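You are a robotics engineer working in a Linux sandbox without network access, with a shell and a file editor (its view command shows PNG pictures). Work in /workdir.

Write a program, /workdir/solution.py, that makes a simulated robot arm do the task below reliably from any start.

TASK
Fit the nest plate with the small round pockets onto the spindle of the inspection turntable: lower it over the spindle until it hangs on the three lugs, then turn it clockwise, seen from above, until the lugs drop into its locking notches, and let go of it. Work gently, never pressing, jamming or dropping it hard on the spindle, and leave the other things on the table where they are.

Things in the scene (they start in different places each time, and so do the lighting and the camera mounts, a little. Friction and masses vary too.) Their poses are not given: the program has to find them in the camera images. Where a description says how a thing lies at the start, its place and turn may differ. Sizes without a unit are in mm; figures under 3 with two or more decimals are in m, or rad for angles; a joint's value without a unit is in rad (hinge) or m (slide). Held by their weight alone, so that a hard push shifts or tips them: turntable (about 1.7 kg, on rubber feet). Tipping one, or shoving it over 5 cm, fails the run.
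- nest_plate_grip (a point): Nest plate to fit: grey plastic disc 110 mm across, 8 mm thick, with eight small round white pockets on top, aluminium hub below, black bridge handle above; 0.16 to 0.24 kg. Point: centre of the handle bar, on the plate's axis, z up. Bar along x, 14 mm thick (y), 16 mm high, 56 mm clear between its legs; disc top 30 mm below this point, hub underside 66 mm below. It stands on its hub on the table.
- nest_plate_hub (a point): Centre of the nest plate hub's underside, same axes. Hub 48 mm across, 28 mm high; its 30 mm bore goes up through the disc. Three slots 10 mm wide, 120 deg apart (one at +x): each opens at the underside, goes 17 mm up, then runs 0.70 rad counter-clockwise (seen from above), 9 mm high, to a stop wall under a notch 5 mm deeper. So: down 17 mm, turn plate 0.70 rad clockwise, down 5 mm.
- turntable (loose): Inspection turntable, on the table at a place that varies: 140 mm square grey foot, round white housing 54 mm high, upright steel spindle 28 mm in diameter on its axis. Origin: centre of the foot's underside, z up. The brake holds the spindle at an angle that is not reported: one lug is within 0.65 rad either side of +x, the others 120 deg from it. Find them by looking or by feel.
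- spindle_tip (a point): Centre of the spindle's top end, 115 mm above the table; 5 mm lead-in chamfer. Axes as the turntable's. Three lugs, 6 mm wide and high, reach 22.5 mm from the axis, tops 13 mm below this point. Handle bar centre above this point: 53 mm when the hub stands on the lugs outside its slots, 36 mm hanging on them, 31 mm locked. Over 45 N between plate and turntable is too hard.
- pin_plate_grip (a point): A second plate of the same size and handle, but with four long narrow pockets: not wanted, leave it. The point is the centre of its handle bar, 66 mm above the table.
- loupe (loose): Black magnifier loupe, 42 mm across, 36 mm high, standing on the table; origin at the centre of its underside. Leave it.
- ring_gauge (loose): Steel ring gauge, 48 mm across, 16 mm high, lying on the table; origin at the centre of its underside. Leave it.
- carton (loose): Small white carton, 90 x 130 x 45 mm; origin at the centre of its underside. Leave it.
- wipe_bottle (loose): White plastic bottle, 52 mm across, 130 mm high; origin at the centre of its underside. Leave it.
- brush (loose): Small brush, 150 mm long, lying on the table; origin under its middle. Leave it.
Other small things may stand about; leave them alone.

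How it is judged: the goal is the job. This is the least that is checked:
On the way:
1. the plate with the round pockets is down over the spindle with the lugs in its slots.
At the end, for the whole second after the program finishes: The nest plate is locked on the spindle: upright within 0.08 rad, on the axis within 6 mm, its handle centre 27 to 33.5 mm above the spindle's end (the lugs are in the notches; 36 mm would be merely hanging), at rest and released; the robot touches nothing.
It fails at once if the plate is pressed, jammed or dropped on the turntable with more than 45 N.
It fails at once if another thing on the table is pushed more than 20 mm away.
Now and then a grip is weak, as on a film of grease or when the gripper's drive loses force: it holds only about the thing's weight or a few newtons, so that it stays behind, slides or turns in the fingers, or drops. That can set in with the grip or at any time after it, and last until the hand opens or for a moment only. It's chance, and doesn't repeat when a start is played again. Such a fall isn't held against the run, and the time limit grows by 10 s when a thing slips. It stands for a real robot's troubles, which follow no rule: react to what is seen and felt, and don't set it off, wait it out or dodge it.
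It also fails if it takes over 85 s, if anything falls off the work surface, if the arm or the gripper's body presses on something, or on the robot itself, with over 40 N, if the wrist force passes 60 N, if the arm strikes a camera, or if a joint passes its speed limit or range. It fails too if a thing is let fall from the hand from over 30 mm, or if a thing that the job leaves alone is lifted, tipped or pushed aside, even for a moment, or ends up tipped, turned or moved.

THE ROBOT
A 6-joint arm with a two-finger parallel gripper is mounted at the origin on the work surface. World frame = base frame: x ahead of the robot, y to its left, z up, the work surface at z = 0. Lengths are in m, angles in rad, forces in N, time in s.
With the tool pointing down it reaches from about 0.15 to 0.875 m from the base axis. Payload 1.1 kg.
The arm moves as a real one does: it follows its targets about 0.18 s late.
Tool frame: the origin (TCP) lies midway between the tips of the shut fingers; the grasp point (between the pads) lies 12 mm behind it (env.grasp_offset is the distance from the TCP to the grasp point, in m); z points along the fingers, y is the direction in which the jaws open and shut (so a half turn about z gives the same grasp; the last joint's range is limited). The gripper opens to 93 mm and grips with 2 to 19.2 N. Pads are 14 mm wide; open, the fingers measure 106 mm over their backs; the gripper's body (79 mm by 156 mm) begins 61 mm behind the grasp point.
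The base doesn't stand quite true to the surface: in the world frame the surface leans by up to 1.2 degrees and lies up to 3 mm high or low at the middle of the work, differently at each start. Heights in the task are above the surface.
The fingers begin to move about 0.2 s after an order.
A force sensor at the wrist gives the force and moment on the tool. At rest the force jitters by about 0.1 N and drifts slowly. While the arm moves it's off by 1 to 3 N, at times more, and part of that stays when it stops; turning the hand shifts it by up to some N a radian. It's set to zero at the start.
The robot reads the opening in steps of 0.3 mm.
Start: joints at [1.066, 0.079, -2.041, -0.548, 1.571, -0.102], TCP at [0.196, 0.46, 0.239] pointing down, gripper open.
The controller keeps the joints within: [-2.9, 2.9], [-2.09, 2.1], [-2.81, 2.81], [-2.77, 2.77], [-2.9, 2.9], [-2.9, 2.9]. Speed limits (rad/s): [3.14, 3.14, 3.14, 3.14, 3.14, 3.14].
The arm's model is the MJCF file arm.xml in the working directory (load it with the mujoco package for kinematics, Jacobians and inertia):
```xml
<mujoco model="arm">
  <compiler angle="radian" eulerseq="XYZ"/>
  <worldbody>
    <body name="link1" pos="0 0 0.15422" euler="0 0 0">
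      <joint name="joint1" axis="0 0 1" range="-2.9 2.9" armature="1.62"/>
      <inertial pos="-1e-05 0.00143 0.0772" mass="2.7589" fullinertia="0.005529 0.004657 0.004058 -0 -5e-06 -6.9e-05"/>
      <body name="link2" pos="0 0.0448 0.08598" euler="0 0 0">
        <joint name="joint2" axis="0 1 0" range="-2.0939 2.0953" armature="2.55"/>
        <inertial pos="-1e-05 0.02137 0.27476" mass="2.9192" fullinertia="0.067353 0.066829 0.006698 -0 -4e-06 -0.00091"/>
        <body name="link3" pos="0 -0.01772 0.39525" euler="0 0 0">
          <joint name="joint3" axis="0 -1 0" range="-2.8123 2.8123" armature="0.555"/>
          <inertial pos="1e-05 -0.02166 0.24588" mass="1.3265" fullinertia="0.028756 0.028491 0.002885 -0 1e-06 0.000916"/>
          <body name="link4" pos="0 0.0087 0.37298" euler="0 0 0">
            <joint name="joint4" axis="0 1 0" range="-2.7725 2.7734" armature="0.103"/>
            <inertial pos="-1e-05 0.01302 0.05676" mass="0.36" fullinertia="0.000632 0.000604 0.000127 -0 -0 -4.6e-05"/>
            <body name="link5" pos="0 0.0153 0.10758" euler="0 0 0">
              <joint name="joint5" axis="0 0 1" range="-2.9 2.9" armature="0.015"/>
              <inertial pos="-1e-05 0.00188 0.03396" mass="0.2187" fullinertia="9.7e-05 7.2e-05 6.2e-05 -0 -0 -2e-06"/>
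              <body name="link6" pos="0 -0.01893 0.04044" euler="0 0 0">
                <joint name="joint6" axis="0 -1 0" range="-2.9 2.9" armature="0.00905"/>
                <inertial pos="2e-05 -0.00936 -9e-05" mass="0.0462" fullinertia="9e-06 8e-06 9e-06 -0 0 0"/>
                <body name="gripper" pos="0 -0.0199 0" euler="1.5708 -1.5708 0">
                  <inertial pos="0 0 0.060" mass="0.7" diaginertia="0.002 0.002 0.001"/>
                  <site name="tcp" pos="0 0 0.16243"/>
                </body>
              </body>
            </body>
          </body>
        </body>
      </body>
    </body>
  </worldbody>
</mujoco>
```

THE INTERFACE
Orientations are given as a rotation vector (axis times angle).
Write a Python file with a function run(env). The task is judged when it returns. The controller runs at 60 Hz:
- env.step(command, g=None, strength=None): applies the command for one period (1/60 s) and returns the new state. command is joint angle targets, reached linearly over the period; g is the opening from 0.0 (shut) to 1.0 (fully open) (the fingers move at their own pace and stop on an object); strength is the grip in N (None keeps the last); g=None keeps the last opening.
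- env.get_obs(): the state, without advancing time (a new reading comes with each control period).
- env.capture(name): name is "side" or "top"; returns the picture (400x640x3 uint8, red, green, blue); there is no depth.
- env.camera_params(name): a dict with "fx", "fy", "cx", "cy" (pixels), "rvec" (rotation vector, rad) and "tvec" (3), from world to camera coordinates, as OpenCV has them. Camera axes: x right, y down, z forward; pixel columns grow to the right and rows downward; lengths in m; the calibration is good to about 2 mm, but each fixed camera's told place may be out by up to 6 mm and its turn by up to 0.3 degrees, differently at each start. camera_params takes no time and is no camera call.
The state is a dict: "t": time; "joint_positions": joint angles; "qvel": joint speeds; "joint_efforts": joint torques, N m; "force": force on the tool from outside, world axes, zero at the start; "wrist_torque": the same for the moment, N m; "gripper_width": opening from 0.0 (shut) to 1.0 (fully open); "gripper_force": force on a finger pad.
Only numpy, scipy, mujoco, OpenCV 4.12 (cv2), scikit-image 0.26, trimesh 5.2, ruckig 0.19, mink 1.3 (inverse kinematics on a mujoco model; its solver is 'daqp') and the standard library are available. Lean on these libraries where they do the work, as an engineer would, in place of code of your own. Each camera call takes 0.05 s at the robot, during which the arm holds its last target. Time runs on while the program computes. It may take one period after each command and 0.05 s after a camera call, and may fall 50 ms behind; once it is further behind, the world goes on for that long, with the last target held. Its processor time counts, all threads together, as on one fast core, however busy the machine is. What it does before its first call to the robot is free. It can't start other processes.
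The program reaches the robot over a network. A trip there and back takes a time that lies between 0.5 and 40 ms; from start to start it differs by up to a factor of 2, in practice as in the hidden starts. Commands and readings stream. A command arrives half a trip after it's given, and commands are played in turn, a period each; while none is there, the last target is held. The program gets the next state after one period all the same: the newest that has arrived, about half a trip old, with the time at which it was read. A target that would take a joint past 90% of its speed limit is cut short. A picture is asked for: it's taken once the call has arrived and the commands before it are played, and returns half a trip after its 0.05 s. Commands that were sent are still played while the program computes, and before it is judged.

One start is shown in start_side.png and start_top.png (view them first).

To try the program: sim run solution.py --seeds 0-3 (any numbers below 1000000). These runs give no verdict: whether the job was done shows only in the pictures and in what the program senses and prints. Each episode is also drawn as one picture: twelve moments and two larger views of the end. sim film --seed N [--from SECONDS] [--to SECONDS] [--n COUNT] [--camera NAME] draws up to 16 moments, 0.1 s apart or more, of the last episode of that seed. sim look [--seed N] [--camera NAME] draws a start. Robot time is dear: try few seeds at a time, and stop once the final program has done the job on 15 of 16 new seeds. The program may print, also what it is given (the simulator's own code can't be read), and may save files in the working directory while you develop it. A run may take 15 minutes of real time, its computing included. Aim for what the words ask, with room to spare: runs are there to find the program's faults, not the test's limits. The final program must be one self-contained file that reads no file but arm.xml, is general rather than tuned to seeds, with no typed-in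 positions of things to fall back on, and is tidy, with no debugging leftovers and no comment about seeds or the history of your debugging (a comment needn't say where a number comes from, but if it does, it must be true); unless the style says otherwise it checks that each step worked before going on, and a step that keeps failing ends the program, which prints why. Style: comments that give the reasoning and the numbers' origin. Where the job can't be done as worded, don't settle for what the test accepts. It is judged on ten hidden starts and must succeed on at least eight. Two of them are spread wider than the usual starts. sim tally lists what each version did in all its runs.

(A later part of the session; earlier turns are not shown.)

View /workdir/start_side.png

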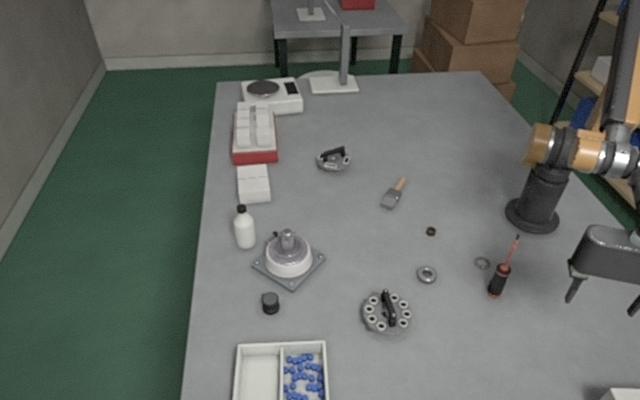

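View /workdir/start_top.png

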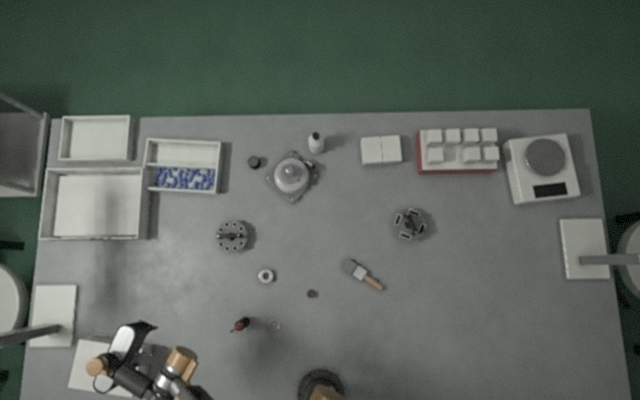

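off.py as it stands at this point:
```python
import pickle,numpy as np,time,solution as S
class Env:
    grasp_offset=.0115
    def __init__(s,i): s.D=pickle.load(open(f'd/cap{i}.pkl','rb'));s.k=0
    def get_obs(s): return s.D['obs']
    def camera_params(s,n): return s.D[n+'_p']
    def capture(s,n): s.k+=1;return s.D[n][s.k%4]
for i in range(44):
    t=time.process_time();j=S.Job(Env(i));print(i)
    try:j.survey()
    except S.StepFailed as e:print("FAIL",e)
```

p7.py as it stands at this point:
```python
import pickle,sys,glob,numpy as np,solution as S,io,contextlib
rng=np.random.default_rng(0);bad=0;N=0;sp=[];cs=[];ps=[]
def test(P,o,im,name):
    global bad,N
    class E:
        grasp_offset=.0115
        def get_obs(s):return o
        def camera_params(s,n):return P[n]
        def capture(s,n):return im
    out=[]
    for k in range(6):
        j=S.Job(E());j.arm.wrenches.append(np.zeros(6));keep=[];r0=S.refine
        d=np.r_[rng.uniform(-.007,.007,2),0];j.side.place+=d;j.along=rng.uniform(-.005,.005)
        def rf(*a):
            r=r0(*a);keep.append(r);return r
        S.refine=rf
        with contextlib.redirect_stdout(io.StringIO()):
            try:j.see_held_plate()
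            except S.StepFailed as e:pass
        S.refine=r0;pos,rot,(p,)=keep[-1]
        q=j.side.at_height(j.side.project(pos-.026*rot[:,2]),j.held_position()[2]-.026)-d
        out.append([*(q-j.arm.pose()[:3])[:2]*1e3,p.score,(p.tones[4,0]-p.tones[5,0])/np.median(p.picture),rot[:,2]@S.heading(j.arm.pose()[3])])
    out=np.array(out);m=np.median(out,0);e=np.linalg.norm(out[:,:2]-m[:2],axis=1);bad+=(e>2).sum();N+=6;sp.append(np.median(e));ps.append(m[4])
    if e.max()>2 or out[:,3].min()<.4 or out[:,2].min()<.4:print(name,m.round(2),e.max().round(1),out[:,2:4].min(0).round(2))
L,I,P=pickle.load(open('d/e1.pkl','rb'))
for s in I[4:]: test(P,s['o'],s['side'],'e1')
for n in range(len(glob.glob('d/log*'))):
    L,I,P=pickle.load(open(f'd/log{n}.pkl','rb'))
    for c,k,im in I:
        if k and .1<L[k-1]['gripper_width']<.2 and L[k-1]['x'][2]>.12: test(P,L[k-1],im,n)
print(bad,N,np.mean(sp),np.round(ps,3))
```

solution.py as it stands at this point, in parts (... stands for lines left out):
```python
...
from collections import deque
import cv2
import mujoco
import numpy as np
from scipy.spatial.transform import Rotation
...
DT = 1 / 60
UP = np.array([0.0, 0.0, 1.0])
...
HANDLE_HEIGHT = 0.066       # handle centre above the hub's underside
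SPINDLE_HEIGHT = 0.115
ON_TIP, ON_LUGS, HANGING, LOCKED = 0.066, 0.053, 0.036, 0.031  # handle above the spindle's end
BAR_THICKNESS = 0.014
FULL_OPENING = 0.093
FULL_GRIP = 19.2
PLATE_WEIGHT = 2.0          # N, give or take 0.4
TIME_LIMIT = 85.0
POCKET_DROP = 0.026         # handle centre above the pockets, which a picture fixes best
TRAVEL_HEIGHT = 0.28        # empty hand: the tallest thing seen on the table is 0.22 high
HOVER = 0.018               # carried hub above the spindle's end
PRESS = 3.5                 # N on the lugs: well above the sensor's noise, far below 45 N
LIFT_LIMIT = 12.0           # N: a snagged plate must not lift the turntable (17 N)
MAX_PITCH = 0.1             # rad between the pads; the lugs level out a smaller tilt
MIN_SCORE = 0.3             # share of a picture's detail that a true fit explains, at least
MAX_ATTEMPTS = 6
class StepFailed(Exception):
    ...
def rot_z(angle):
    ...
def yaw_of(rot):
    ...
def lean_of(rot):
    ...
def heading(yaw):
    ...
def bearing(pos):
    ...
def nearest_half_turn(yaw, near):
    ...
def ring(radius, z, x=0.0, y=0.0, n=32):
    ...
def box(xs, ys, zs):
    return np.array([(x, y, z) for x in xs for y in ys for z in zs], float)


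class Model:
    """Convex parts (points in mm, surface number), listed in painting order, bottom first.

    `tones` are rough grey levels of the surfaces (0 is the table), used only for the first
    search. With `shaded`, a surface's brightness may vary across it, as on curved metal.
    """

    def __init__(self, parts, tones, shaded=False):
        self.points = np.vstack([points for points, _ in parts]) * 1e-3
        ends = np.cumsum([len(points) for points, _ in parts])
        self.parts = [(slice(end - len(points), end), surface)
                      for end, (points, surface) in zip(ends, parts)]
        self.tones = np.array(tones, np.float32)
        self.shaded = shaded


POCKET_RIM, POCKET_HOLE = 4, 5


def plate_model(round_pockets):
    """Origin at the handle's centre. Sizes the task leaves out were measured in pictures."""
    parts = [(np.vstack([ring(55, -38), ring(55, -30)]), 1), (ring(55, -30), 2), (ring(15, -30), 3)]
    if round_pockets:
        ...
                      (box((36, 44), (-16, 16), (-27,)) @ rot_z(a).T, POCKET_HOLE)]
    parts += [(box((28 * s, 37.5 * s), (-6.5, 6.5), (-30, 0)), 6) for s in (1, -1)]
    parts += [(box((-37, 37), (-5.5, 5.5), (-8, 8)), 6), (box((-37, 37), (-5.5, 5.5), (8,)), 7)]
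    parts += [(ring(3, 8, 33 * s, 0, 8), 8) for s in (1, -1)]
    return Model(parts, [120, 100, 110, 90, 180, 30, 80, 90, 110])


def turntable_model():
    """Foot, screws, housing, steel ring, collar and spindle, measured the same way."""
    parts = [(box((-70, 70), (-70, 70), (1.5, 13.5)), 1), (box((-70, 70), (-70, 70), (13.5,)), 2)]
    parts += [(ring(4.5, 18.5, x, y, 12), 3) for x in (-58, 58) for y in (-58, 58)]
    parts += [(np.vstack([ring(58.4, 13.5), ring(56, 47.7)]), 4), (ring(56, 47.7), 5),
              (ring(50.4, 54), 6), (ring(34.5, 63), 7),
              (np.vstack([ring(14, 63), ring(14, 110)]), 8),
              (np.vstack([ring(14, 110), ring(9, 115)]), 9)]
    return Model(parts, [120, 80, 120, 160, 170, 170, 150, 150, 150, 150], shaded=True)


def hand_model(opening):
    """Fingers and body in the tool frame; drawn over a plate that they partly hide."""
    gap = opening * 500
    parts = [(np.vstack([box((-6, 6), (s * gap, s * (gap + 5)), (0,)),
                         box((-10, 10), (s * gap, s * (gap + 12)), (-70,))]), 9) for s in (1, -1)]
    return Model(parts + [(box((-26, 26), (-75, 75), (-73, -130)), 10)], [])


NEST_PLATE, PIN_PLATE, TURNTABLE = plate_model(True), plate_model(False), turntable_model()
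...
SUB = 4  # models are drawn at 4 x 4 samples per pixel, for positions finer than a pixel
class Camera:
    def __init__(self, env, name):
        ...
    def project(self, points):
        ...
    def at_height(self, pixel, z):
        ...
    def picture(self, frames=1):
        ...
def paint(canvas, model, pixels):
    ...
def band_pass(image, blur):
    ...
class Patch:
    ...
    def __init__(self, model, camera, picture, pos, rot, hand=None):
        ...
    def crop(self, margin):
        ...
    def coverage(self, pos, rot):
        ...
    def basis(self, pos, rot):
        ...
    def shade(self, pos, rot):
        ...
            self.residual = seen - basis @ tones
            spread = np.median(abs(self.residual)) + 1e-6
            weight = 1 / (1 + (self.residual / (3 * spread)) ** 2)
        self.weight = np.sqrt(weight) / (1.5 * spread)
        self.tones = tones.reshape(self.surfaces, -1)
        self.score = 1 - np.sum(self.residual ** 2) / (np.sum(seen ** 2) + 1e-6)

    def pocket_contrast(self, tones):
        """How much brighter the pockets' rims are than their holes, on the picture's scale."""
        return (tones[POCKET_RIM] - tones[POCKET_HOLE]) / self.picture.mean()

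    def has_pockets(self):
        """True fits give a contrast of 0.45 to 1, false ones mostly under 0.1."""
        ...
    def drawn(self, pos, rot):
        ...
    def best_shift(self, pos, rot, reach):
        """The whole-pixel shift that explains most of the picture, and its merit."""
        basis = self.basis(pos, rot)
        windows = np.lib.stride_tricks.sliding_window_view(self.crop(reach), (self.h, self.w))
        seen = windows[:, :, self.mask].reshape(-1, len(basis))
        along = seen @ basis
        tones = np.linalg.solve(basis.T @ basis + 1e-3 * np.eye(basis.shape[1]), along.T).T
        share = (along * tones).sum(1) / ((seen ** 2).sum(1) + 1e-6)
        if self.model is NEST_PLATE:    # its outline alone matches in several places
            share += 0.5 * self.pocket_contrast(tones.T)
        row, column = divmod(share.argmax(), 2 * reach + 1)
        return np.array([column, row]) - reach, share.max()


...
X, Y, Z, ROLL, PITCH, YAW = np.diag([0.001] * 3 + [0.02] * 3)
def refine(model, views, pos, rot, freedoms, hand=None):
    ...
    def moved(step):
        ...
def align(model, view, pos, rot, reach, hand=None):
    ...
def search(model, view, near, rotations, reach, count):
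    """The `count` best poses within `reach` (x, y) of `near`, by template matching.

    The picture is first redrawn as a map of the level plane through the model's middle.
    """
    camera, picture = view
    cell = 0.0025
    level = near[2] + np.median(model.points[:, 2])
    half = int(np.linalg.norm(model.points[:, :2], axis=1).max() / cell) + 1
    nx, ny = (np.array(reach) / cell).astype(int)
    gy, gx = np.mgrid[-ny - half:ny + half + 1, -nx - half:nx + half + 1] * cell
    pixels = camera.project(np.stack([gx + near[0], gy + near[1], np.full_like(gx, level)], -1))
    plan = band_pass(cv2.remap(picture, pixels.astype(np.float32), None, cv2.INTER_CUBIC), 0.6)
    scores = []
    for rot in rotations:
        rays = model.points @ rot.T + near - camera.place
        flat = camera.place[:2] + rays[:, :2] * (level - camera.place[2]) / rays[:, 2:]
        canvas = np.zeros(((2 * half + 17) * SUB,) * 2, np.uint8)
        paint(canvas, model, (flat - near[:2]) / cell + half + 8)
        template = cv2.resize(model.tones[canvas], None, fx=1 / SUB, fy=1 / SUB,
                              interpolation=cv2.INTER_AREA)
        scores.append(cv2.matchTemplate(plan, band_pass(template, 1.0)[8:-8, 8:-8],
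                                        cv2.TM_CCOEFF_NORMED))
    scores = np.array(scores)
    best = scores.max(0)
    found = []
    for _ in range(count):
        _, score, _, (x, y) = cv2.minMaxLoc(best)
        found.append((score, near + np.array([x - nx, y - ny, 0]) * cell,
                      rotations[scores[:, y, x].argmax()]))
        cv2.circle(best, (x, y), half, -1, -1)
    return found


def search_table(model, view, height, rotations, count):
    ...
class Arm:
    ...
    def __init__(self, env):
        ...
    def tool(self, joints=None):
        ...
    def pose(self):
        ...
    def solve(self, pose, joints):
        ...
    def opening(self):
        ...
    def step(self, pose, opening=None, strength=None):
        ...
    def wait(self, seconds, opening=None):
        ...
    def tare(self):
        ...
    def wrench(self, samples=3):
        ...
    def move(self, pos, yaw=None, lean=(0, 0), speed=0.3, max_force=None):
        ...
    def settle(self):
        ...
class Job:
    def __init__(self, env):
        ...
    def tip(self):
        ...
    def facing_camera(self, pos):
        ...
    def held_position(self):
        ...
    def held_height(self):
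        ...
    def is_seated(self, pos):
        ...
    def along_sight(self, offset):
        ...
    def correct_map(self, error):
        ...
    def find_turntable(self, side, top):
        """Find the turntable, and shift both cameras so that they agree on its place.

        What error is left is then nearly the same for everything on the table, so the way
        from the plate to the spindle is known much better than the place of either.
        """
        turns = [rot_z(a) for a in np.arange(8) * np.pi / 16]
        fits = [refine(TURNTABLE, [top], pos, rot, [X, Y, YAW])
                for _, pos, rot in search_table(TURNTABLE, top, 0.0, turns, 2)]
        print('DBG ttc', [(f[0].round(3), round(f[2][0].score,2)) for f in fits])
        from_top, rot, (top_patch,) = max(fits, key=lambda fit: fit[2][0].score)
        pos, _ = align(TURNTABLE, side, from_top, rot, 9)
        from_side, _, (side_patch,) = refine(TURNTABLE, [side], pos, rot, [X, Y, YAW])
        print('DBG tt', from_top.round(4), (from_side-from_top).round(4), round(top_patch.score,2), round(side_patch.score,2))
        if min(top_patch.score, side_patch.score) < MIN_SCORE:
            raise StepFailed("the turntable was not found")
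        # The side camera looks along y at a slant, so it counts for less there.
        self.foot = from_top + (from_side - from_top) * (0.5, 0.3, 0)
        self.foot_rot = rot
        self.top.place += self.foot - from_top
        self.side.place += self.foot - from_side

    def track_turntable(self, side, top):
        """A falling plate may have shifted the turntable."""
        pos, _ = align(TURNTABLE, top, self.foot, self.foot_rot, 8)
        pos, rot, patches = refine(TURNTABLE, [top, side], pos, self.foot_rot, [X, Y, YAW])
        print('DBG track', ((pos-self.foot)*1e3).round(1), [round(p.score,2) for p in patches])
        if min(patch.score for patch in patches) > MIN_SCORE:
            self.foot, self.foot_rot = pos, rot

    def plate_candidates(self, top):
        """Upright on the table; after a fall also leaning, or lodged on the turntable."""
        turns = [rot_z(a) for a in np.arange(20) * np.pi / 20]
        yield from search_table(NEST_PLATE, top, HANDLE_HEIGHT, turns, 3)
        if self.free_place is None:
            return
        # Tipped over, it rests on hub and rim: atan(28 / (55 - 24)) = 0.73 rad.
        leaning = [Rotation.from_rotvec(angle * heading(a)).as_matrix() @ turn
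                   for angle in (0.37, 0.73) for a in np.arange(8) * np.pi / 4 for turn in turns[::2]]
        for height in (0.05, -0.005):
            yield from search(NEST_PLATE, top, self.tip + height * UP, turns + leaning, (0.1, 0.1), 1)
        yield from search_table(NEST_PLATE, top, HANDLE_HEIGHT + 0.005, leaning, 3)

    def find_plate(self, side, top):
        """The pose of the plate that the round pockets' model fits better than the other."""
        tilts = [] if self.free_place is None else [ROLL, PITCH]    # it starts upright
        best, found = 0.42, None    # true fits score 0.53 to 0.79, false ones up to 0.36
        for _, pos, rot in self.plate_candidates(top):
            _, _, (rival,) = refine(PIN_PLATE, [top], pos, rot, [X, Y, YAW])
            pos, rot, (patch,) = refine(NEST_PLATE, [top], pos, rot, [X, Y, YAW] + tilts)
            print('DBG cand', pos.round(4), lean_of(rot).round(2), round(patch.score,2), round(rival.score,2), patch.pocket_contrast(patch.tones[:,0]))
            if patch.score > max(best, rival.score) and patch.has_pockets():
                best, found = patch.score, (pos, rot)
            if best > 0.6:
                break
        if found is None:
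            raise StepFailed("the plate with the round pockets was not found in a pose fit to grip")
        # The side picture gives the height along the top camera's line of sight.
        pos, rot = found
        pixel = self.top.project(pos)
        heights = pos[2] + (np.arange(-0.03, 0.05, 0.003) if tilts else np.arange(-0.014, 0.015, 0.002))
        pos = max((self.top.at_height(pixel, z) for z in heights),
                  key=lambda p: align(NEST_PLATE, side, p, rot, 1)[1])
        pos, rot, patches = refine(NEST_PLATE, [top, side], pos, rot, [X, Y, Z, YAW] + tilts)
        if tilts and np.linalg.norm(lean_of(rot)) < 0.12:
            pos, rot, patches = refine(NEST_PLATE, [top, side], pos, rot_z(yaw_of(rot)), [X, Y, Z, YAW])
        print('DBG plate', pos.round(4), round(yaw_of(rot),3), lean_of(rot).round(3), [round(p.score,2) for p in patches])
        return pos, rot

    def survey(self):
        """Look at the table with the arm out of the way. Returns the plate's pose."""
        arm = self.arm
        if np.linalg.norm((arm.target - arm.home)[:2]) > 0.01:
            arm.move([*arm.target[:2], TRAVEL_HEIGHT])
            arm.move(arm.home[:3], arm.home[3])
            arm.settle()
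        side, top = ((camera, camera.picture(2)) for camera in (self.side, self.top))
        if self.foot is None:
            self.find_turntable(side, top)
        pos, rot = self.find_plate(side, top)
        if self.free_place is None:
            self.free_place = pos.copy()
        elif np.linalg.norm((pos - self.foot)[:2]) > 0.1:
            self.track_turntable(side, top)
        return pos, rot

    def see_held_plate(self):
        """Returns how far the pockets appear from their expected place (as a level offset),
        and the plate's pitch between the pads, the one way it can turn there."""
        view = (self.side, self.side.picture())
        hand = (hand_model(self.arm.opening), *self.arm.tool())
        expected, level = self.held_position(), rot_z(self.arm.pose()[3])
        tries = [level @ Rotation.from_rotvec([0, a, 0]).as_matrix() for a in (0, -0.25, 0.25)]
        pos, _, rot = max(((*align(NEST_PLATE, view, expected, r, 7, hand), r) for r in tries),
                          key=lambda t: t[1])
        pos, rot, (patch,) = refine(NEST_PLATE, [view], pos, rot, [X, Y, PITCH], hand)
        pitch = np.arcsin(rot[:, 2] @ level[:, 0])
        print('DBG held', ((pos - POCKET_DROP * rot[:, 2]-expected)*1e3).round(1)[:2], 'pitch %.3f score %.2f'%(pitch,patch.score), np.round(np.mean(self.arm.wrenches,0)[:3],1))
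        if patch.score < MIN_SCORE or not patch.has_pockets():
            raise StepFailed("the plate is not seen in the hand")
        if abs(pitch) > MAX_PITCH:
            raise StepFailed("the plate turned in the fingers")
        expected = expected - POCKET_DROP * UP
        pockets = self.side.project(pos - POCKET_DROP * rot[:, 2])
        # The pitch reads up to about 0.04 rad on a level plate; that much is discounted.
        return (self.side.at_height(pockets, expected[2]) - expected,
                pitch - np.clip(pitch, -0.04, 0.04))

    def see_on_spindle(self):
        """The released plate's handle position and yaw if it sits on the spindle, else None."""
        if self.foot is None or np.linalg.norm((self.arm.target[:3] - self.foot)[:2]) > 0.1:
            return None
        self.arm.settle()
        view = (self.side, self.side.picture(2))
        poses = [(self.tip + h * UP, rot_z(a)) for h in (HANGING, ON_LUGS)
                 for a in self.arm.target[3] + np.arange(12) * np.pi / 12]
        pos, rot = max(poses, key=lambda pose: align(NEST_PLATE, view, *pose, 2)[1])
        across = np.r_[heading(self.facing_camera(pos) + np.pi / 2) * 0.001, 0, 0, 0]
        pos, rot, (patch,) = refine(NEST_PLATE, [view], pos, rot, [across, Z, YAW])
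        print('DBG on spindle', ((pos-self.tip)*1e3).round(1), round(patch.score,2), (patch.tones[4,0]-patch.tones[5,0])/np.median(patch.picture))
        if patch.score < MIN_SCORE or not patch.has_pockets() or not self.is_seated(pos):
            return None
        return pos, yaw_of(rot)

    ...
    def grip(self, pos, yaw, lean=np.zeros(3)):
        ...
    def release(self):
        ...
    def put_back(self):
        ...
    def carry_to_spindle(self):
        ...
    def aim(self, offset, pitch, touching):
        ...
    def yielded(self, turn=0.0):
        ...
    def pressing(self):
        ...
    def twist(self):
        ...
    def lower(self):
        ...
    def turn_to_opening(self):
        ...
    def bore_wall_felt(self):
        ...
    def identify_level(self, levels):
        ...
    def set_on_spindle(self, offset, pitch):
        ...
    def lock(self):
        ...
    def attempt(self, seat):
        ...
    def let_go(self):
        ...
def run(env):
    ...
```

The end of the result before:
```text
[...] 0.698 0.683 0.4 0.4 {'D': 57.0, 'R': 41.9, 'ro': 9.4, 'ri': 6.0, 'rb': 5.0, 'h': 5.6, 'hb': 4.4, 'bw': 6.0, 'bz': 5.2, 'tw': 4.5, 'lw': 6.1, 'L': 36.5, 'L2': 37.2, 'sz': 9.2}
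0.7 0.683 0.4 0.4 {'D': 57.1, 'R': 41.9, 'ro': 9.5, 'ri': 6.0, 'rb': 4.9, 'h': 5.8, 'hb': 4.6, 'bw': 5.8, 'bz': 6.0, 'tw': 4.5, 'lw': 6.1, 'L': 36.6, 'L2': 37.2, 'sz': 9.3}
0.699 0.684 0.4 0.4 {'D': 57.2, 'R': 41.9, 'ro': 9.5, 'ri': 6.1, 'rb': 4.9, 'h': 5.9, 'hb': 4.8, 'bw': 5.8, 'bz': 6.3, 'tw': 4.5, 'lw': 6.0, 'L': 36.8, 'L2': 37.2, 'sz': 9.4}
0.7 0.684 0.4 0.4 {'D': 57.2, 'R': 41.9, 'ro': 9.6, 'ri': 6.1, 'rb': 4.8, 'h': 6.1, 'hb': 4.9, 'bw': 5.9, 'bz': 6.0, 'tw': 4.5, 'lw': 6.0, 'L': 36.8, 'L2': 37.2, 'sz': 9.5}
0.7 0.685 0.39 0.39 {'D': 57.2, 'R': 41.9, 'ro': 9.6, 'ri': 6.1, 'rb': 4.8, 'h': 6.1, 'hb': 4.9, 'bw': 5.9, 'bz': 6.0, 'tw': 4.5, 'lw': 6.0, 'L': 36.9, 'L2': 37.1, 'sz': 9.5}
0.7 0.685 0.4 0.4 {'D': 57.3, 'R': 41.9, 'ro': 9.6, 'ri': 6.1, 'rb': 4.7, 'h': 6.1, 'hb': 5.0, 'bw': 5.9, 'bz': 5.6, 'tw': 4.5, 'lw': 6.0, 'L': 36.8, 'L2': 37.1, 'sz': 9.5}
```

```bash
cd /workdir; cp solution.py d/v2.py; python - <<'E'
s=open('solution.py').read()
def cut(a,b,new):
    global s
    i=s.index(a);j=s.index(b,i) if b else len(s);s=s[:i]+new+s[j:]
def rep(a,b):
    global s
    assert s.count(a)==1,a;s=s.replace(a,b)
cut("POCKET_RIM, POCKET_HOLE","def turntable_model",'''(DISC_EDGE, DISC_TOP, BORE, POCKET_WALL, POCKET_RIM, POCKET_INSIDE, POCKET_HOLE,
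 HANDLE_SIDE, HANDLE_TOP, SCREW, FINGER, BODY) = range(1, 13)


def plate_model(round_pockets):
    """Origin at the handle's centre. Sizes the task leaves out were measured in pictures."""
    parts = [(np.vstack([ring(55, -38), ring(55, -30)]), DISC_EDGE),
             (ring(55, -30), DISC_TOP), (ring(15, -30), BORE)]
    if round_pockets:
        for a in np.radians([36, 72, 108, 144, 216, 252, 288, 324]):
            place = (42 * np.cos(a), 42 * np.sin(a), 16)
            parts += [(np.vstack([ring(9.1, -30, *place), ring(9.1, -25.5, *place)]), POCKET_WALL),
                      (ring(9.1, -25.5, *place), POCKET_RIM), (ring(6, -25.5, *place), POCKET_INSIDE),
                      (ring(5.2, -26.6, *place), POCKET_HOLE)]
    else:
        for a in np.radians([45, 135, 225, 315]):
            parts += [(box((32, 48), (-20, 20), (-30, -26)) @ rot_z(a).T, POCKET_WALL),
                      (box((32, 48), (-20, 20), (-26,)) @ rot_z(a).T, POCKET_RIM),
                      (box((36, 44), (-16, 16), (-27,)) @ rot_z(a).T, POCKET_HOLE)]
    parts += [(box((28 * s, 37.5 * s), (-6.3, 6.3), (-30, 0)), HANDLE_SIDE) for s in (1, -1)]
    parts += [(np.vstack([box((-37, 37), (-6, 6), (-5.5, 5.5)), box((-37, 37), (-4.5, 4.5), (-8, 8))]),
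               HANDLE_SIDE), (box((-37, 37), (-4.5, 4.5), (8,)), HANDLE_TOP)]
    parts += [(ring(3, 8.6, 33 * s, 0, 8), SCREW) for s in (1, -1)]
    return Model(parts, [120, 100, 110, 85, 140, 170, 100, 30, 65, 80, 110])


''')
rep("(-70,))]), 9) for s in (1, -1)]","(-70,))]), FINGER)\n             for s in (1, -1)]")
rep("(-73, -130)), 10)]","(-73, -130)), BODY)]")
cut("    def pocket_contrast","    def drawn","")
rep('''        if self.model is NEST_PLATE:    # its outline alone matches in several places
            share += 0.5 * self.pocket_contrast(tones.T)
''','''        if self.model is NEST_PLATE:
            # White rims round dark holes settle it, where glare has not washed them out.
            share += 0.5 * (tones[:, POCKET_RIM] - tones[:, POCKET_HOLE]) / self.picture.mean()
''')
s=s.replace(" or not patch.has_pockets()","")
cut("        fits = [refine(TURNTABLE","        pos, _ = align(TURNTABLE, side",'''        # The steel's brightness varies too much for the template's first choice to be trusted.
        pos, _, rot = max(((*align(TURNTABLE, top, pos, rot, 1), rot)
                           for _, pos, rot in search_table(TURNTABLE, top, 0.0, turns, 12)),
                          key=lambda candidate: candidate[1])
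        from_top, rot, (top_patch,) = refine(TURNTABLE, [top], pos, rot, [X, Y, YAW])
''')
cut("    def plate_candidates","    def survey",'''    def plate_candidates(self, top):
        """Poses with the heights to try: upright on the table, and after the first try also
        on the turntable or leaning."""
        turns = [rot_z(a) for a in np.arange(20) * np.pi / 20]
        found = search_table(NEST_PLATE, top, HANDLE_HEIGHT, turns, 4)
        yield from (c for c in found if np.linalg.norm((c[1] - self.foot)[:2]) > 0.1)
        if self.free_place is None:
            return
        yield from search(NEST_PLATE, top, self.tip + 0.045 * UP, turns, (0.04, 0.04), 1)
        # Tipped over, it rests on hub and rim: atan(28 / (55 - 24)) = 0.73 rad.
        leaning = [Rotation.from_rotvec(angle * heading(a)).as_matrix() @ turn
                   for angle in (0.37, 0.73) for a in np.arange(8) * np.pi / 4 for turn in turns[::2]]
        yield from search(NEST_PLATE, top, self.tip + 0.055 * UP, leaning, (0.05, 0.05), 1)
        yield from search(NEST_PLATE, top, self.tip - 0.01 * UP, leaning, (0.12, 0.12), 1)
        found = search_table(NEST_PLATE, top, HANDLE_HEIGHT + 0.005, leaning, 3)
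        yield from (c for c in found if np.linalg.norm((c[1] - self.foot)[:2]) > 0.08)

    def fit_plate(self, side, top, pos, rot):
        """Fit a candidate in both pictures. Returns its pose, its mean score, and by how much
        that beats the model of the plate with the long pockets."""
        tilts = [] if self.free_place is None else [ROLL, PITCH]    # it starts upright
        pos, rot, (patch,) = refine(NEST_PLATE, [top], pos, rot, [X, Y, YAW] + tilts)
        if patch.score < MIN_SCORE:
            return pos, rot, 0.0, 0.0
        # The side picture gives the height along the top camera's line of sight.
        pixel = self.top.project(pos)
        reach = 0.024 if tilts else 0.012
        line = [self.top.at_height(pixel, pos[2] + dz) for dz in np.arange(-reach, reach + 1e-6, 0.006)]
        seen, _ = max((align(NEST_PLATE, side, p, rot, 3) for p in line), key=lambda match: match[1])
        seen, side_rot, _ = refine(NEST_PLATE, [side], seen, rot, [X, Y, YAW] + tilts)
        rays = np.c_[pos - self.top.place, self.side.place - seen]
        pos = self.top.place + rays[:, 0] * np.linalg.lstsq(rays, self.side.place - self.top.place)[0][0]
        rot = Rotation.from_matrix([rot, side_rot]).mean().as_matrix()
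        if np.linalg.norm(lean_of(rot)) < 0.12:
            rot = rot_z(yaw_of(rot))
        ours, other = ([refine(model, [view], p, rot, [X, Y])[2][0].score
                        for view, p in ((top, pos), (side, seen))] for model in (NEST_PLATE, PIN_PLATE))
        print('DBG cand', pos.round(4), round(yaw_of(rot),2), lean_of(rot).round(2)[:2], np.round(ours,2), np.round(other,2))
        return pos, rot, np.mean(ours), np.mean(ours) - np.mean(other)

    def find_plate(self, side, top):
        """The pose of the plate with the round pockets. Both cameras have a say, as glare
        can wash the pockets out in either."""
        best, found = MIN_SCORE + 0.05, None
        for _, pos, rot in self.plate_candidates(top):
            pos, rot, score, lead = self.fit_plate(side, top, pos, rot)
            if score > best and lead > 0.04:
                best, found = score, (pos, rot)
            if best > 0.58:     # beyond doubt
                break
        if found is None:
            raise StepFailed("the plate with the round pockets was not found in a pose fit to grip")
        return found

''')
rep('''"""Poses with the heights to try: upright on the table, and after the first try also
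        on the turntable or leaning."""''','''"""Upright on the table, and after the first try also on the turntable or leaning."""''')
s=s.replace(", (patch.tones[4,0]-patch.tones[5,0])/np.median(patch.picture))",")")
open('solution.py','w').write(s)
E
export OMP_NUM_THREADS=1; python off.py | sed 's/np.float64//g;s/array//g' | awk '/^[0-9]+$/{printf "\n"}{printf "%s | ",$0}' | sed 's/DBG//g' | cut -c1-260; sed -i 's/p.tones\[4,0\]-p.tones\[5,0\]/p.tones[5,0]-p.tones[7,0]/' p7.py; python p7.py
```

```text

0 |  tt [ 0.6372 -0.0605  0.    ] [-0.0057  0.0018  0.    ] 0.7 0.6 |  cand [ 0.4789 -0.2408  0.0639] 1.06 [0. 0.] [0.71 0.56] [0.19 0.42] | 
1 |  tt [0.5115 0.1013 0.    ] [ 0.0042 -0.0095  0.    ] 0.67 0.69 |  cand [0.412  0.3964 0.067 ] 0.69 [0. 0.] [0.72 0.73] [0.31 0.14] | 
2 |  tt [ 0.6126 -0.1123  0.    ] [-0.0009  0.0048  0.    ] 0.73 0.69 |  cand [0.5259 0.2892 0.0649] 1.61 [0. 0.] [0.62 0.75] [0.28 0.1 ] | 
3 |  tt [ 0.5147 -0.0872  0.    ] [0.0042 0.0113 0.    ] 0.68 0.6 |  cand [ 0.5214 -0.3687  0.0601] 2.87 [0. 0.] [0.72 0.8 ] [0.26 0.64] | 
4 |  tt [ 0.6092 -0.0441  0.    ] [ 0.0032  0.0018 -0.    ] 0.74 0.66 |  cand [0.4048 0.3753 0.0749] -0.02 [0. 0.] [0.66 0.73] [0.55 0.22] | 
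5 |  tt [0.6705 0.138  0.    ] [0.0053 0.0036 0.    ] 0.63 0.51 |  cand [ 0.4985 -0.3924  0.0652] 0.85 [0. 0.] [0.65 0.55] [0.3  0.48] | 
6 |  tt [0.6247 0.0426 0.    ] [-0.0034  0.011   0.    ] 0.61 0.54 |  cand [0.5406 0.3015 0.0686] 1.25 [0. 0.] [0.62 0.66] [0.33 0.18] | 
7 |  tt [ 0.5127 -0.0471  0.    ] [-0.0041 -0.0053  0.    ] 0.58 0.69 |  cand [ 0.4409 -0.275   0.0661] 1.82 [0. 0.] [0.65 0.59] [0.26 0.52] | 
8 |  tt [ 0.5655 -0.0236  0.    ] [0.0037 0.0021 0.    ] 0.66 0.59 |  cand [0.5027 0.4042 0.072 ] 0.34 [0. 0.] [0.72 0.81] [0.35 0.06] | 
9 |  tt [0.4597 0.0099 0.    ] [-0.0008  0.0026  0.    ] 0.63 0.51 |  cand [ 0.5722 -0.237   0.0634] 0.46 [0. 0.] [0.72 0.5 ] [0.32 0.43] | 
10 |  tt [0.5755 0.0719 0.    ] [-0.0009  0.0051  0.    ] 0.67 0.6 |  cand [ 0.5246 -0.3564  0.0581] 0.1 [0. 0.] [0.71 0.53] [0.34 0.49] | 
11 |  tt [ 0.4492 -0.0983  0.    ] [0.0134 0.0011 0.    ] 0.65 0.59 |  cand [ 0.5503 -0.2676  0.0659] 1.81 [0. 0.] [0.54 0.63] [0.17 0.57] | 
12 |  tt [ 0.5397 -0.0587  0.    ] [0.0022 0.0042 0.    ] 0.65 0.59 |  cand [ 0.5397 -0.4058  0.069 ] 1.07 [0. 0.] [0.64 0.58] [0.42 0.51] | 
13 |  tt [0.5152 0.1055 0.    ] [ 0.0033 -0.0078  0.    ] 0.76 0.65 |  cand [0.4498 0.3693 0.0668] 2.66 [0. 0.] [0.56 0.72] [0.48 0.24] | 
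14 |  tt [ 0.4542 -0.0852  0.    ] [0.0011 0.0075 0.    ] 0.59 0.65 |  cand [0.5125 0.3719 0.0705] 0.93 [0. 0.] [0.72 0.68] [0.28 0.12] | 
15 |  tt [0.6101 0.0798 0.    ] [ 0.0046 -0.0044  0.    ] 0.68 0.58 |  cand [0.5425 0.2706 0.0642] 1.22 [0. 0.] [0.67 0.76] [0.32 0.19] | 
16 |  tt [0.4784 0.1249 0.    ] [ 0.0033 -0.0111 -0.    ] 0.7 0.51 |  cand [ 0.6173 -0.2726  0.0795] 2.84 [0. 0.] [0.7  0.74] [0.37 0.63] | 
17 |  tt [ 0.4592 -0.0784  0.    ] [-0.0013  0.0045  0.    ] 0.62 0.68 |  cand [0.5398 0.3539 0.068 ] 0.33 [0. 0.] [0.68 0.77] [0.31 0.16] | 
18 |  tt [ 0.4584 -0.1056  0.    ] [-0.0059  0.0054  0.    ] 0.6 0.63 |  cand [ 0.5431 -0.4378  0.0712] 1.26 [0. 0.] [0.66 0.57] [0.5  0.48] | 
19 |  tt [ 0.5172 -0.0388  0.    ] [-0.0011  0.     -0.    ] 0.78 0.56 |  cand [ 0.5863 -0.2518  0.069 ] 1.51 [0. 0.] [0.69 0.54] [0.44 0.39] | 
20 |  tt [0.6455 0.0844 0.    ] [-0.0111  0.0046 -0.    ] 0.65 0.61 |  cand [0.4541 0.2523 0.0664] 0.12 [0. 0.] [0.81 0.75] [0.44 0.26] | 
21 |  tt [0.5885 0.1506 0.    ] [-0.0029  0.0008  0.    ] 0.73 0.65 |  cand [ 0.4712 -0.3985  0.0531] 1.08 [0. 0.] [0.58 0.59] [0.43 0.54] | 
22 |  tt [ 0.5673 -0.0606  0.    ] [0.0126 0.004  0.    ] 0.67 0.65 |  cand [ 0.4412 -0.3888  0.0636] 1.8 [0. 0.] [0.6  0.62] [0.23 0.59] | 
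23 |  tt [ 0.6009 -0.1051  0.    ] [0.0016 0.0023 0.    ] 0.75 0.51 |  cand [ 0.5938 -0.3513  0.0621] 2.03 [0. 0.] [0.58 0.59] [0.27 0.55] | 
24 |  tt [0.4678 0.0057 0.    ] [ 0.0041 -0.0119  0.    ] 0.66 0.61 |  cand [ 0.4041 -0.3895  0.0569] 0.76 [0. 0.] [0.72 0.62] [0.22 0.61] | 
25 |  tt [ 0.6004 -0.0867  0.    ] [0.0063 0.0017 0.    ] 0.63 0.61 |  cand [0.3879 0.2562 0.0608] 0.94 [0. 0.] [0.78 0.77] [0.31 0.67] | 
26 |  tt [0.5094 0.0389 0.    ] [-0.0002 -0.0023  0.    ] 0.69 0.65 |  cand [ 0.5873 -0.4061  0.0696] 0.86 [0. 0.] [0.78 0.67] [0.42 0.64] | 
27 |  tt [0.5108 0.0297 0.    ] [-0.0024 -0.0018  0.    ] 0.7 0.56 |  cand [ 0.5591 -0.318   0.0656] 1.15 [0. 0.] [0.71 0.57] [0.35 0.5 ] | 
28 |  tt [0.6844 0.1104 0.    ] [ 0.0063 -0.0172  0.    ] 0.75 0.69 |  cand [0.5662 0.3243 0.0654] 1.25 [0. 0.] [0.72 0.89] [0.64 0.2 ] | 
29 |  tt [ 0.4815 -0.059   0.    ] [0.0006 0.0006 0.    ] 0.69 0.57 |  cand [0.3972 0.3948 0.0704] 2.66 [0. 0.] [0.75 0.81] [0.31 0.19] | 
30 |  tt [0.812  0.4032 0.    ] [0.0189 0.0032 0.    ] 0.29 0.29 | FAIL the turntable was not found | 
31 |  tt [ 0.6201 -0.0049  0.    ] [ 0.0022 -0.0052  0.    ] 0.66 0.72 |  cand [0.5451 0.3928 0.061 ] 1.19 [0. 0.] [0.7  0.78] [0.24 0.15] | 
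32 |  tt [0.4952 0.1158 0.    ] [-0.003   0.0086  0.    ] 0.72 0.65 |  cand [ 0.3978 -0.2694  0.0657] 1.17 [0. 0.] [0.6  0.62] [0.27 0.49] | 
33 |  tt [0.6265 0.0806 0.    ] [-0.0084 -0.0047  0.    ] 0.62 0.52 |  cand [0.4736 0.4157 0.0695] 1.35 [0. 0.] [0.8  0.84] [0.69 0.2 ] | 
34 |  tt [ 0.6134 -0.0397  0.    ] [-0.0012  0.0053  0.    ] 0.74 0.61 |  cand [ 0.5347 -0.3006  0.0686] 0.77 [0. 0.] [0.82 0.67] [0.34 0.58] | 
35 |  tt [ 0.5888 -0.0227  0.    ] [0.0083 0.0031 0.    ] 0.72 0.7 |  cand [0.4655 0.3035 0.0628] 0.23 [0. 0.] [0.58 0.76] [0.37 0.23] | 
36 |  tt [0.5073 0.0741 0.    ] [ 0.0089 -0.0003  0.    ] 0.61 0.67 |  cand [ 0.4153 -0.3998  0.0735] 2.78 [0. 0.] [0.78 0.83] [0.58 0.81] | 
37 |  tt [0.6079 0.1225 0.    ] [-0.0015  0.0028  0.    ] 0.74 0.57 |  cand [0.4636 0.1805 0.0689] 1.12 [0. 0.] [0.69 0.74] [0.17 0.24] | 
38 |  tt [0.4844 0.0751 0.    ] [ 0.0066 -0.0048  0.    ] 0.67 0.69 |  cand [0.385  0.3736 0.0625] 2.56 [0. 0.] [0.75 0.72] [0.27 0.33] | 
39 |  tt [0.5    0.1342 0.    ] [ 0.0025 -0.0065  0.    ] 0.72 0.67 |  cand [0.3637 0.3399 0.0653] 0.3 [0. 0.] [0.69 0.77] [0.2  0.25] | 
40 |  tt [0.6345 0.055  0.    ] [0.0003 0.003  0.    ] 0.71 0.59 |  cand [0.3635 0.2766 0.0634] 2.21 [0. 0.] [0.59 0.74] [0.35 0.2 ] | 
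41 |  tt [0.6735 0.0604 0.    ] [ 0.0005 -0.0055 -0.    ] 0.75 0.59 |  cand [ 0.5389 -0.3517  0.0643] 1.73 [0. 0.] [0.67 0.54] [0.37 0.47] | 
42 |  tt [ 0.6169 -0.0556  0.    ] [-0.0118 -0.0061  0.    ] 0.69 0.6 |  cand [0.6173 0.1727 0.0692] 2.71 [0. 0.] [0.72 0.71] [0.29 0.36] | 
43 |  tt [ 0.6608 -0.0876  0.    ] [-0.0098  0.0001  0.    ] 0.63 0.64 |  cand [ 0.5706 -0.2813  0.0666] 2.17 [0. 0.] [0.57 0.57] [0.2  0.55] | 
12 [ 5.93 -4.48  0.63  0.95 -0.02] 2.3 [0.6  0.92]
13 [ 8.65  8.94  0.75  0.38 -0.25] 0.1 [0.73 0.37]
14 [ 4.51  4.55  0.4   0.63 -0.03] 0.1 [0.37 0.59]
1 330 0.15800535218157957 [ 0.029  0.024  0.022  0.025  0.012 -0.004  0.032  0.022  0.043  0.012
  0.019 -0.002  0.001  0.007  0.006  0.015 -0.003  0.025  0.003 -0.023
 -0.018  0.022  0.029  0.029 -0.026 -0.031 -0.033 -0.032 -0.016 -0.254
 -0.012 -0.006  0.015  0.01   0.    -0.002 -0.008 -0.037 -0.021 -0.044
 -0.031  0.013  0.007 -0.006 -0.041  0.003  0.02   0.015  0.01  -0.005
 -0.023 -0.015 -0.002  0.006 -0.022]
```

```bash
cd /workdir; python - <<'E'
s=open('solution.py').read()
def rep(a,b):
    global s
    assert s.count(a)==1,a;s=s.replace(a,b)
rep('''    `tones` are rough grey levels of the surfaces (0 is the table), used only for the first
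    search. With''','''    `tones` are rough grey levels of the surfaces (0 is the table), used only for the first
    search, on a grid of `cell`. With''')
rep('''With `shaded`, a surface's brightness may vary across it, as on curved metal.''','''With `shaded`, a surface's brightness may vary across it,
    as on curved metal.''')
rep("def __init__(self, parts, tones, shaded=False):","def __init__(self, parts, tones, cell=0.0025, shaded=False):")
rep("        self.shaded = shaded\n","        self.cell, self.shaded = cell, shaded\n")
rep("    cell = 0.0025\n","    cell = model.cell\n")
rep("150, 150, 150, 150], shaded=True)","150, 150, 150, 150], cell=0.006, shaded=True)")
rep("align(TURNTABLE, top, pos, rot, 1), rot)","align(TURNTABLE, top, pos, rot, 2), rot)")
open('solution.py','w').write(s)
E
cat > off2.py <<'E'
import pickle,numpy as np,io,contextlib,solution as S
from solution import *
exec(open('off.py').read().split('for i in')[0])
R={}
for i in range(44):
    j=Job(Env(i));side,top=((c,c.picture(2)) for c in(j.side,j.top))
    with contextlib.redirect_stdout(io.StringIO()):
        TURNTABLE.cell=.006;j.find_turntable(side,top);pos,rot=j.find_plate(side,top)
        o=[]
        for cell in(.0025,.004,.006,.008):
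            TURNTABLE.cell=cell;c=search_table(TURNTABLE,top,0.,[rot_z(a) for a in np.arange(8)*np.pi/16],12)
            ok=[np.linalg.norm((x[1]-j.foot)[:2])<.012 for x in c]
            R.setdefault(cell,[]).append((ok.index(True) if any(ok) else 99,round(max([x[0] for x,k in zip(c,ok) if k]+[0])-max(x[0] for x,k in zip(c,ok) if not k),2)))
        turns=[rot_z(a) for a in np.arange(20)*np.pi/20]
        pp=search_table(PIN_PLATE,top,.066,turns,3);pp=[x for x in pp if np.linalg.norm(x[1]-pos)>.1][0]
        f=j.fit_plate(side,top,pp[1],pp[2]);nn=[x[0] for x in search_table(NEST_PLATE,top,.066,turns,3)]
    print(i,j.foot.round(3)[:2],'pin',pp[1].round(2)[:2],np.round(f[2:],2),np.round(nn,2))
for k,v in R.items():print(k,max(x[0] for x in v),sorted(x[1] for x in v)[:8])
E
OMP_NUM_THREADS=1 python off2.py
```

```text
0 [ 0.634 -0.06 ] pin [0.56 0.35] [0. 0.] [0.6  0.3  0.29]
1 [0.513 0.098] pin [ 0.52 -0.29] [ 0.52 -0.18] [0.62 0.37 0.32]
2 [ 0.612 -0.111] pin [ 0.42 -0.3 ] [0. 0.] [0.6  0.32 0.3 ]
3 [ 0.517 -0.084] pin [0.53 0.3 ] [ 0.31 -0.35] [0.63 0.34 0.33]
4 [ 0.611 -0.044] pin [ 0.56 -0.28] [0. 0.] [0.44 0.27 0.25]
5 [0.673 0.139] pin [0.52 0.27] [0. 0.] [0.5  0.31 0.28]
6 [0.623 0.046] pin [ 0.49 -0.36] [ 0.42 -0.18] [0.55 0.34 0.3 ]
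7 [ 0.511 -0.049] pin [0.52 0.29] [0. 0.] [0.48 0.37 0.31]
8 [ 0.567 -0.023] pin [ 0.54 -0.3 ] [0. 0.] [0.69 0.3  0.29]
Traceback (most recent call last):
  File "/workdir/off2.py", line 8, in <module>
    TURNTABLE.cell=.006;j.find_turntable(side,top);pos,rot=j.find_plate(side,top)
                        ~~~~~~~~~~~~~~~~^^^^^^^^^^
  File "/workdir/solution.py", line 502, in find_turntable
    raise StepFailed("the turntable was not found")
solution.StepFailed: the turntable was not found
```

```bash
cd /workdir; cat > off3.py <<'E'
import pickle,numpy as np,io,contextlib,solution as S
from solution import *
exec(open('off.py').read().split('for i in')[0])
T=[];ims=[];tones=[]
for i in range(44):
    j=Job(Env(i));side,top=((c,c.picture(2)) for c in(j.side,j.top))
    TURNTABLE.cell=.0025
    c=search_table(TURNTABLE,top,0.,[rot_z(a) for a in np.arange(8)*np.pi/16],1)[0]
    if i==30: c=(0,top[0].at_height(np.array([140+335/2.3,100+191/2.3]),.01)*(1,1,0),rot_z(.7))
    p,_=align(TURNTABLE,top,c[1],c[2],3);p,R,(P,)=refine(TURNTABLE,[top],p,c[2],[X,Y,YAW]);T.append((top,p,R))
    cov=P.coverage(p,R);raw=cv2.getRectSubPix(P.picture,(P.w,P.h),tuple(P.corner+(np.array([P.w,P.h])-1)/2))
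    t=(cov**4*raw[...,None]).sum((0,1))/((cov**4).sum((0,1))+1e-6);tones.append(t/t[0]*120)
    if i==30:print(P.score,p,tones[-1].round())
m=np.median(tones,0).round();print(m,np.std(tones,0).round())
for name,tn in(('old',TURNTABLE.tones.copy()),('med',m),('b',[120,85,115,140,140,160,160,155,140,160])):
  for cell in(.0025,.004,.005,.006):
    TURNTABLE.cell=cell;TURNTABLE.tones=np.array(tn,np.float32);v=[]
    for top,p,R in T:
        c=search_table(TURNTABLE,top,0.,[rot_z(a) for a in np.arange(8)*np.pi/16],12)
        ok=[np.linalg.norm((x[1]-p)[:2])<.009 for x in c]
        v.append((ok.index(True) if any(ok) else 99,round(max([x[0] for x,k in zip(c,ok) if k]+[0])-max(x[0] for x,k in zip(c,ok) if not k),2),abs(yaw_of(c[0][2].T@R)+np.pi/4)%(np.pi/2)-np.pi/4))
    print(name,cell,max(x[0] for x in v),sorted(x[1] for x in v)[:8],np.round(sorted(abs(x[2]) for x in v)[-5:],2))
E
OMP_NUM_THREADS=1 python off3.py
```

```text
0.6619162296293077 [0.67410221 0.11485531 0.        ] [120.  75. 114. 172.  95. 135. 174. 165. 100. 161.]
[120.  96. 103. 134. 125. 140. 147. 126. 104. 134.] [ 0. 30.  6. 13. 20.  8. 12. 13. 10. 11.]
old 0.0025 99 [-0.24, 0.06, 0.06, 0.06, 0.07, 0.08, 0.11, 0.12] [0.09 0.09 0.09 0.1  0.1 ]
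old 0.004 1 [-0.0, 0.13, 0.13, 0.14, 0.17, 0.17, 0.17, 0.18] [0.09 0.09 0.1  0.12 0.68]
old 0.005 0 [0.01, 0.12, 0.13, 0.15, 0.16, 0.16, 0.17, 0.17] [0.09 0.09 0.09 0.1  0.1 ]
old 0.006 0 [0.0, 0.09, 0.11, 0.12, 0.12, 0.13, 0.13, 0.15] [0.1  0.61 0.65 0.72 0.73]
med 0.0025 0 [0.11, 0.14, 0.14, 0.15, 0.16, 0.18, 0.18, 0.18] [0.54 0.55 0.58 0.58 0.6 ]
med 0.004 0 [0.12, 0.13, 0.17, 0.17, 0.17, 0.18, 0.19, 0.2] [0.69 0.7  0.72 0.74 0.77]
med 0.005 0 [0.12, 0.15, 0.16, 0.17, 0.17, 0.18, 0.18, 0.2] [0.7  0.72 0.74 0.77 0.78]
med 0.006 0 [0.1, 0.13, 0.14, 0.15, 0.17, 0.19, 0.2, 0.2] [0.75 0.77 0.77 0.78 0.78]
b 0.0025 0 [0.1, 0.19, 0.19, 0.23, 0.24, 0.24, 0.25, 0.25] [0.5  0.51 0.52 0.52 0.74]
b 0.004 0 [0.12, 0.18, 0.2, 0.24, 0.26, 0.26, 0.27, 0.27] [0.49 0.49 0.6  0.66 0.74]
b 0.005 0 [0.14, 0.15, 0.16, 0.23, 0.24, 0.24, 0.25, 0.25] [0.58 0.6  0.66 0.68 0.74]
b 0.006 0 [0.11, 0.11, 0.12, 0.17, 0.18, 0.19, 0.19, 0.2] [0.68 0.68 0.7  0.74 0.78]
```

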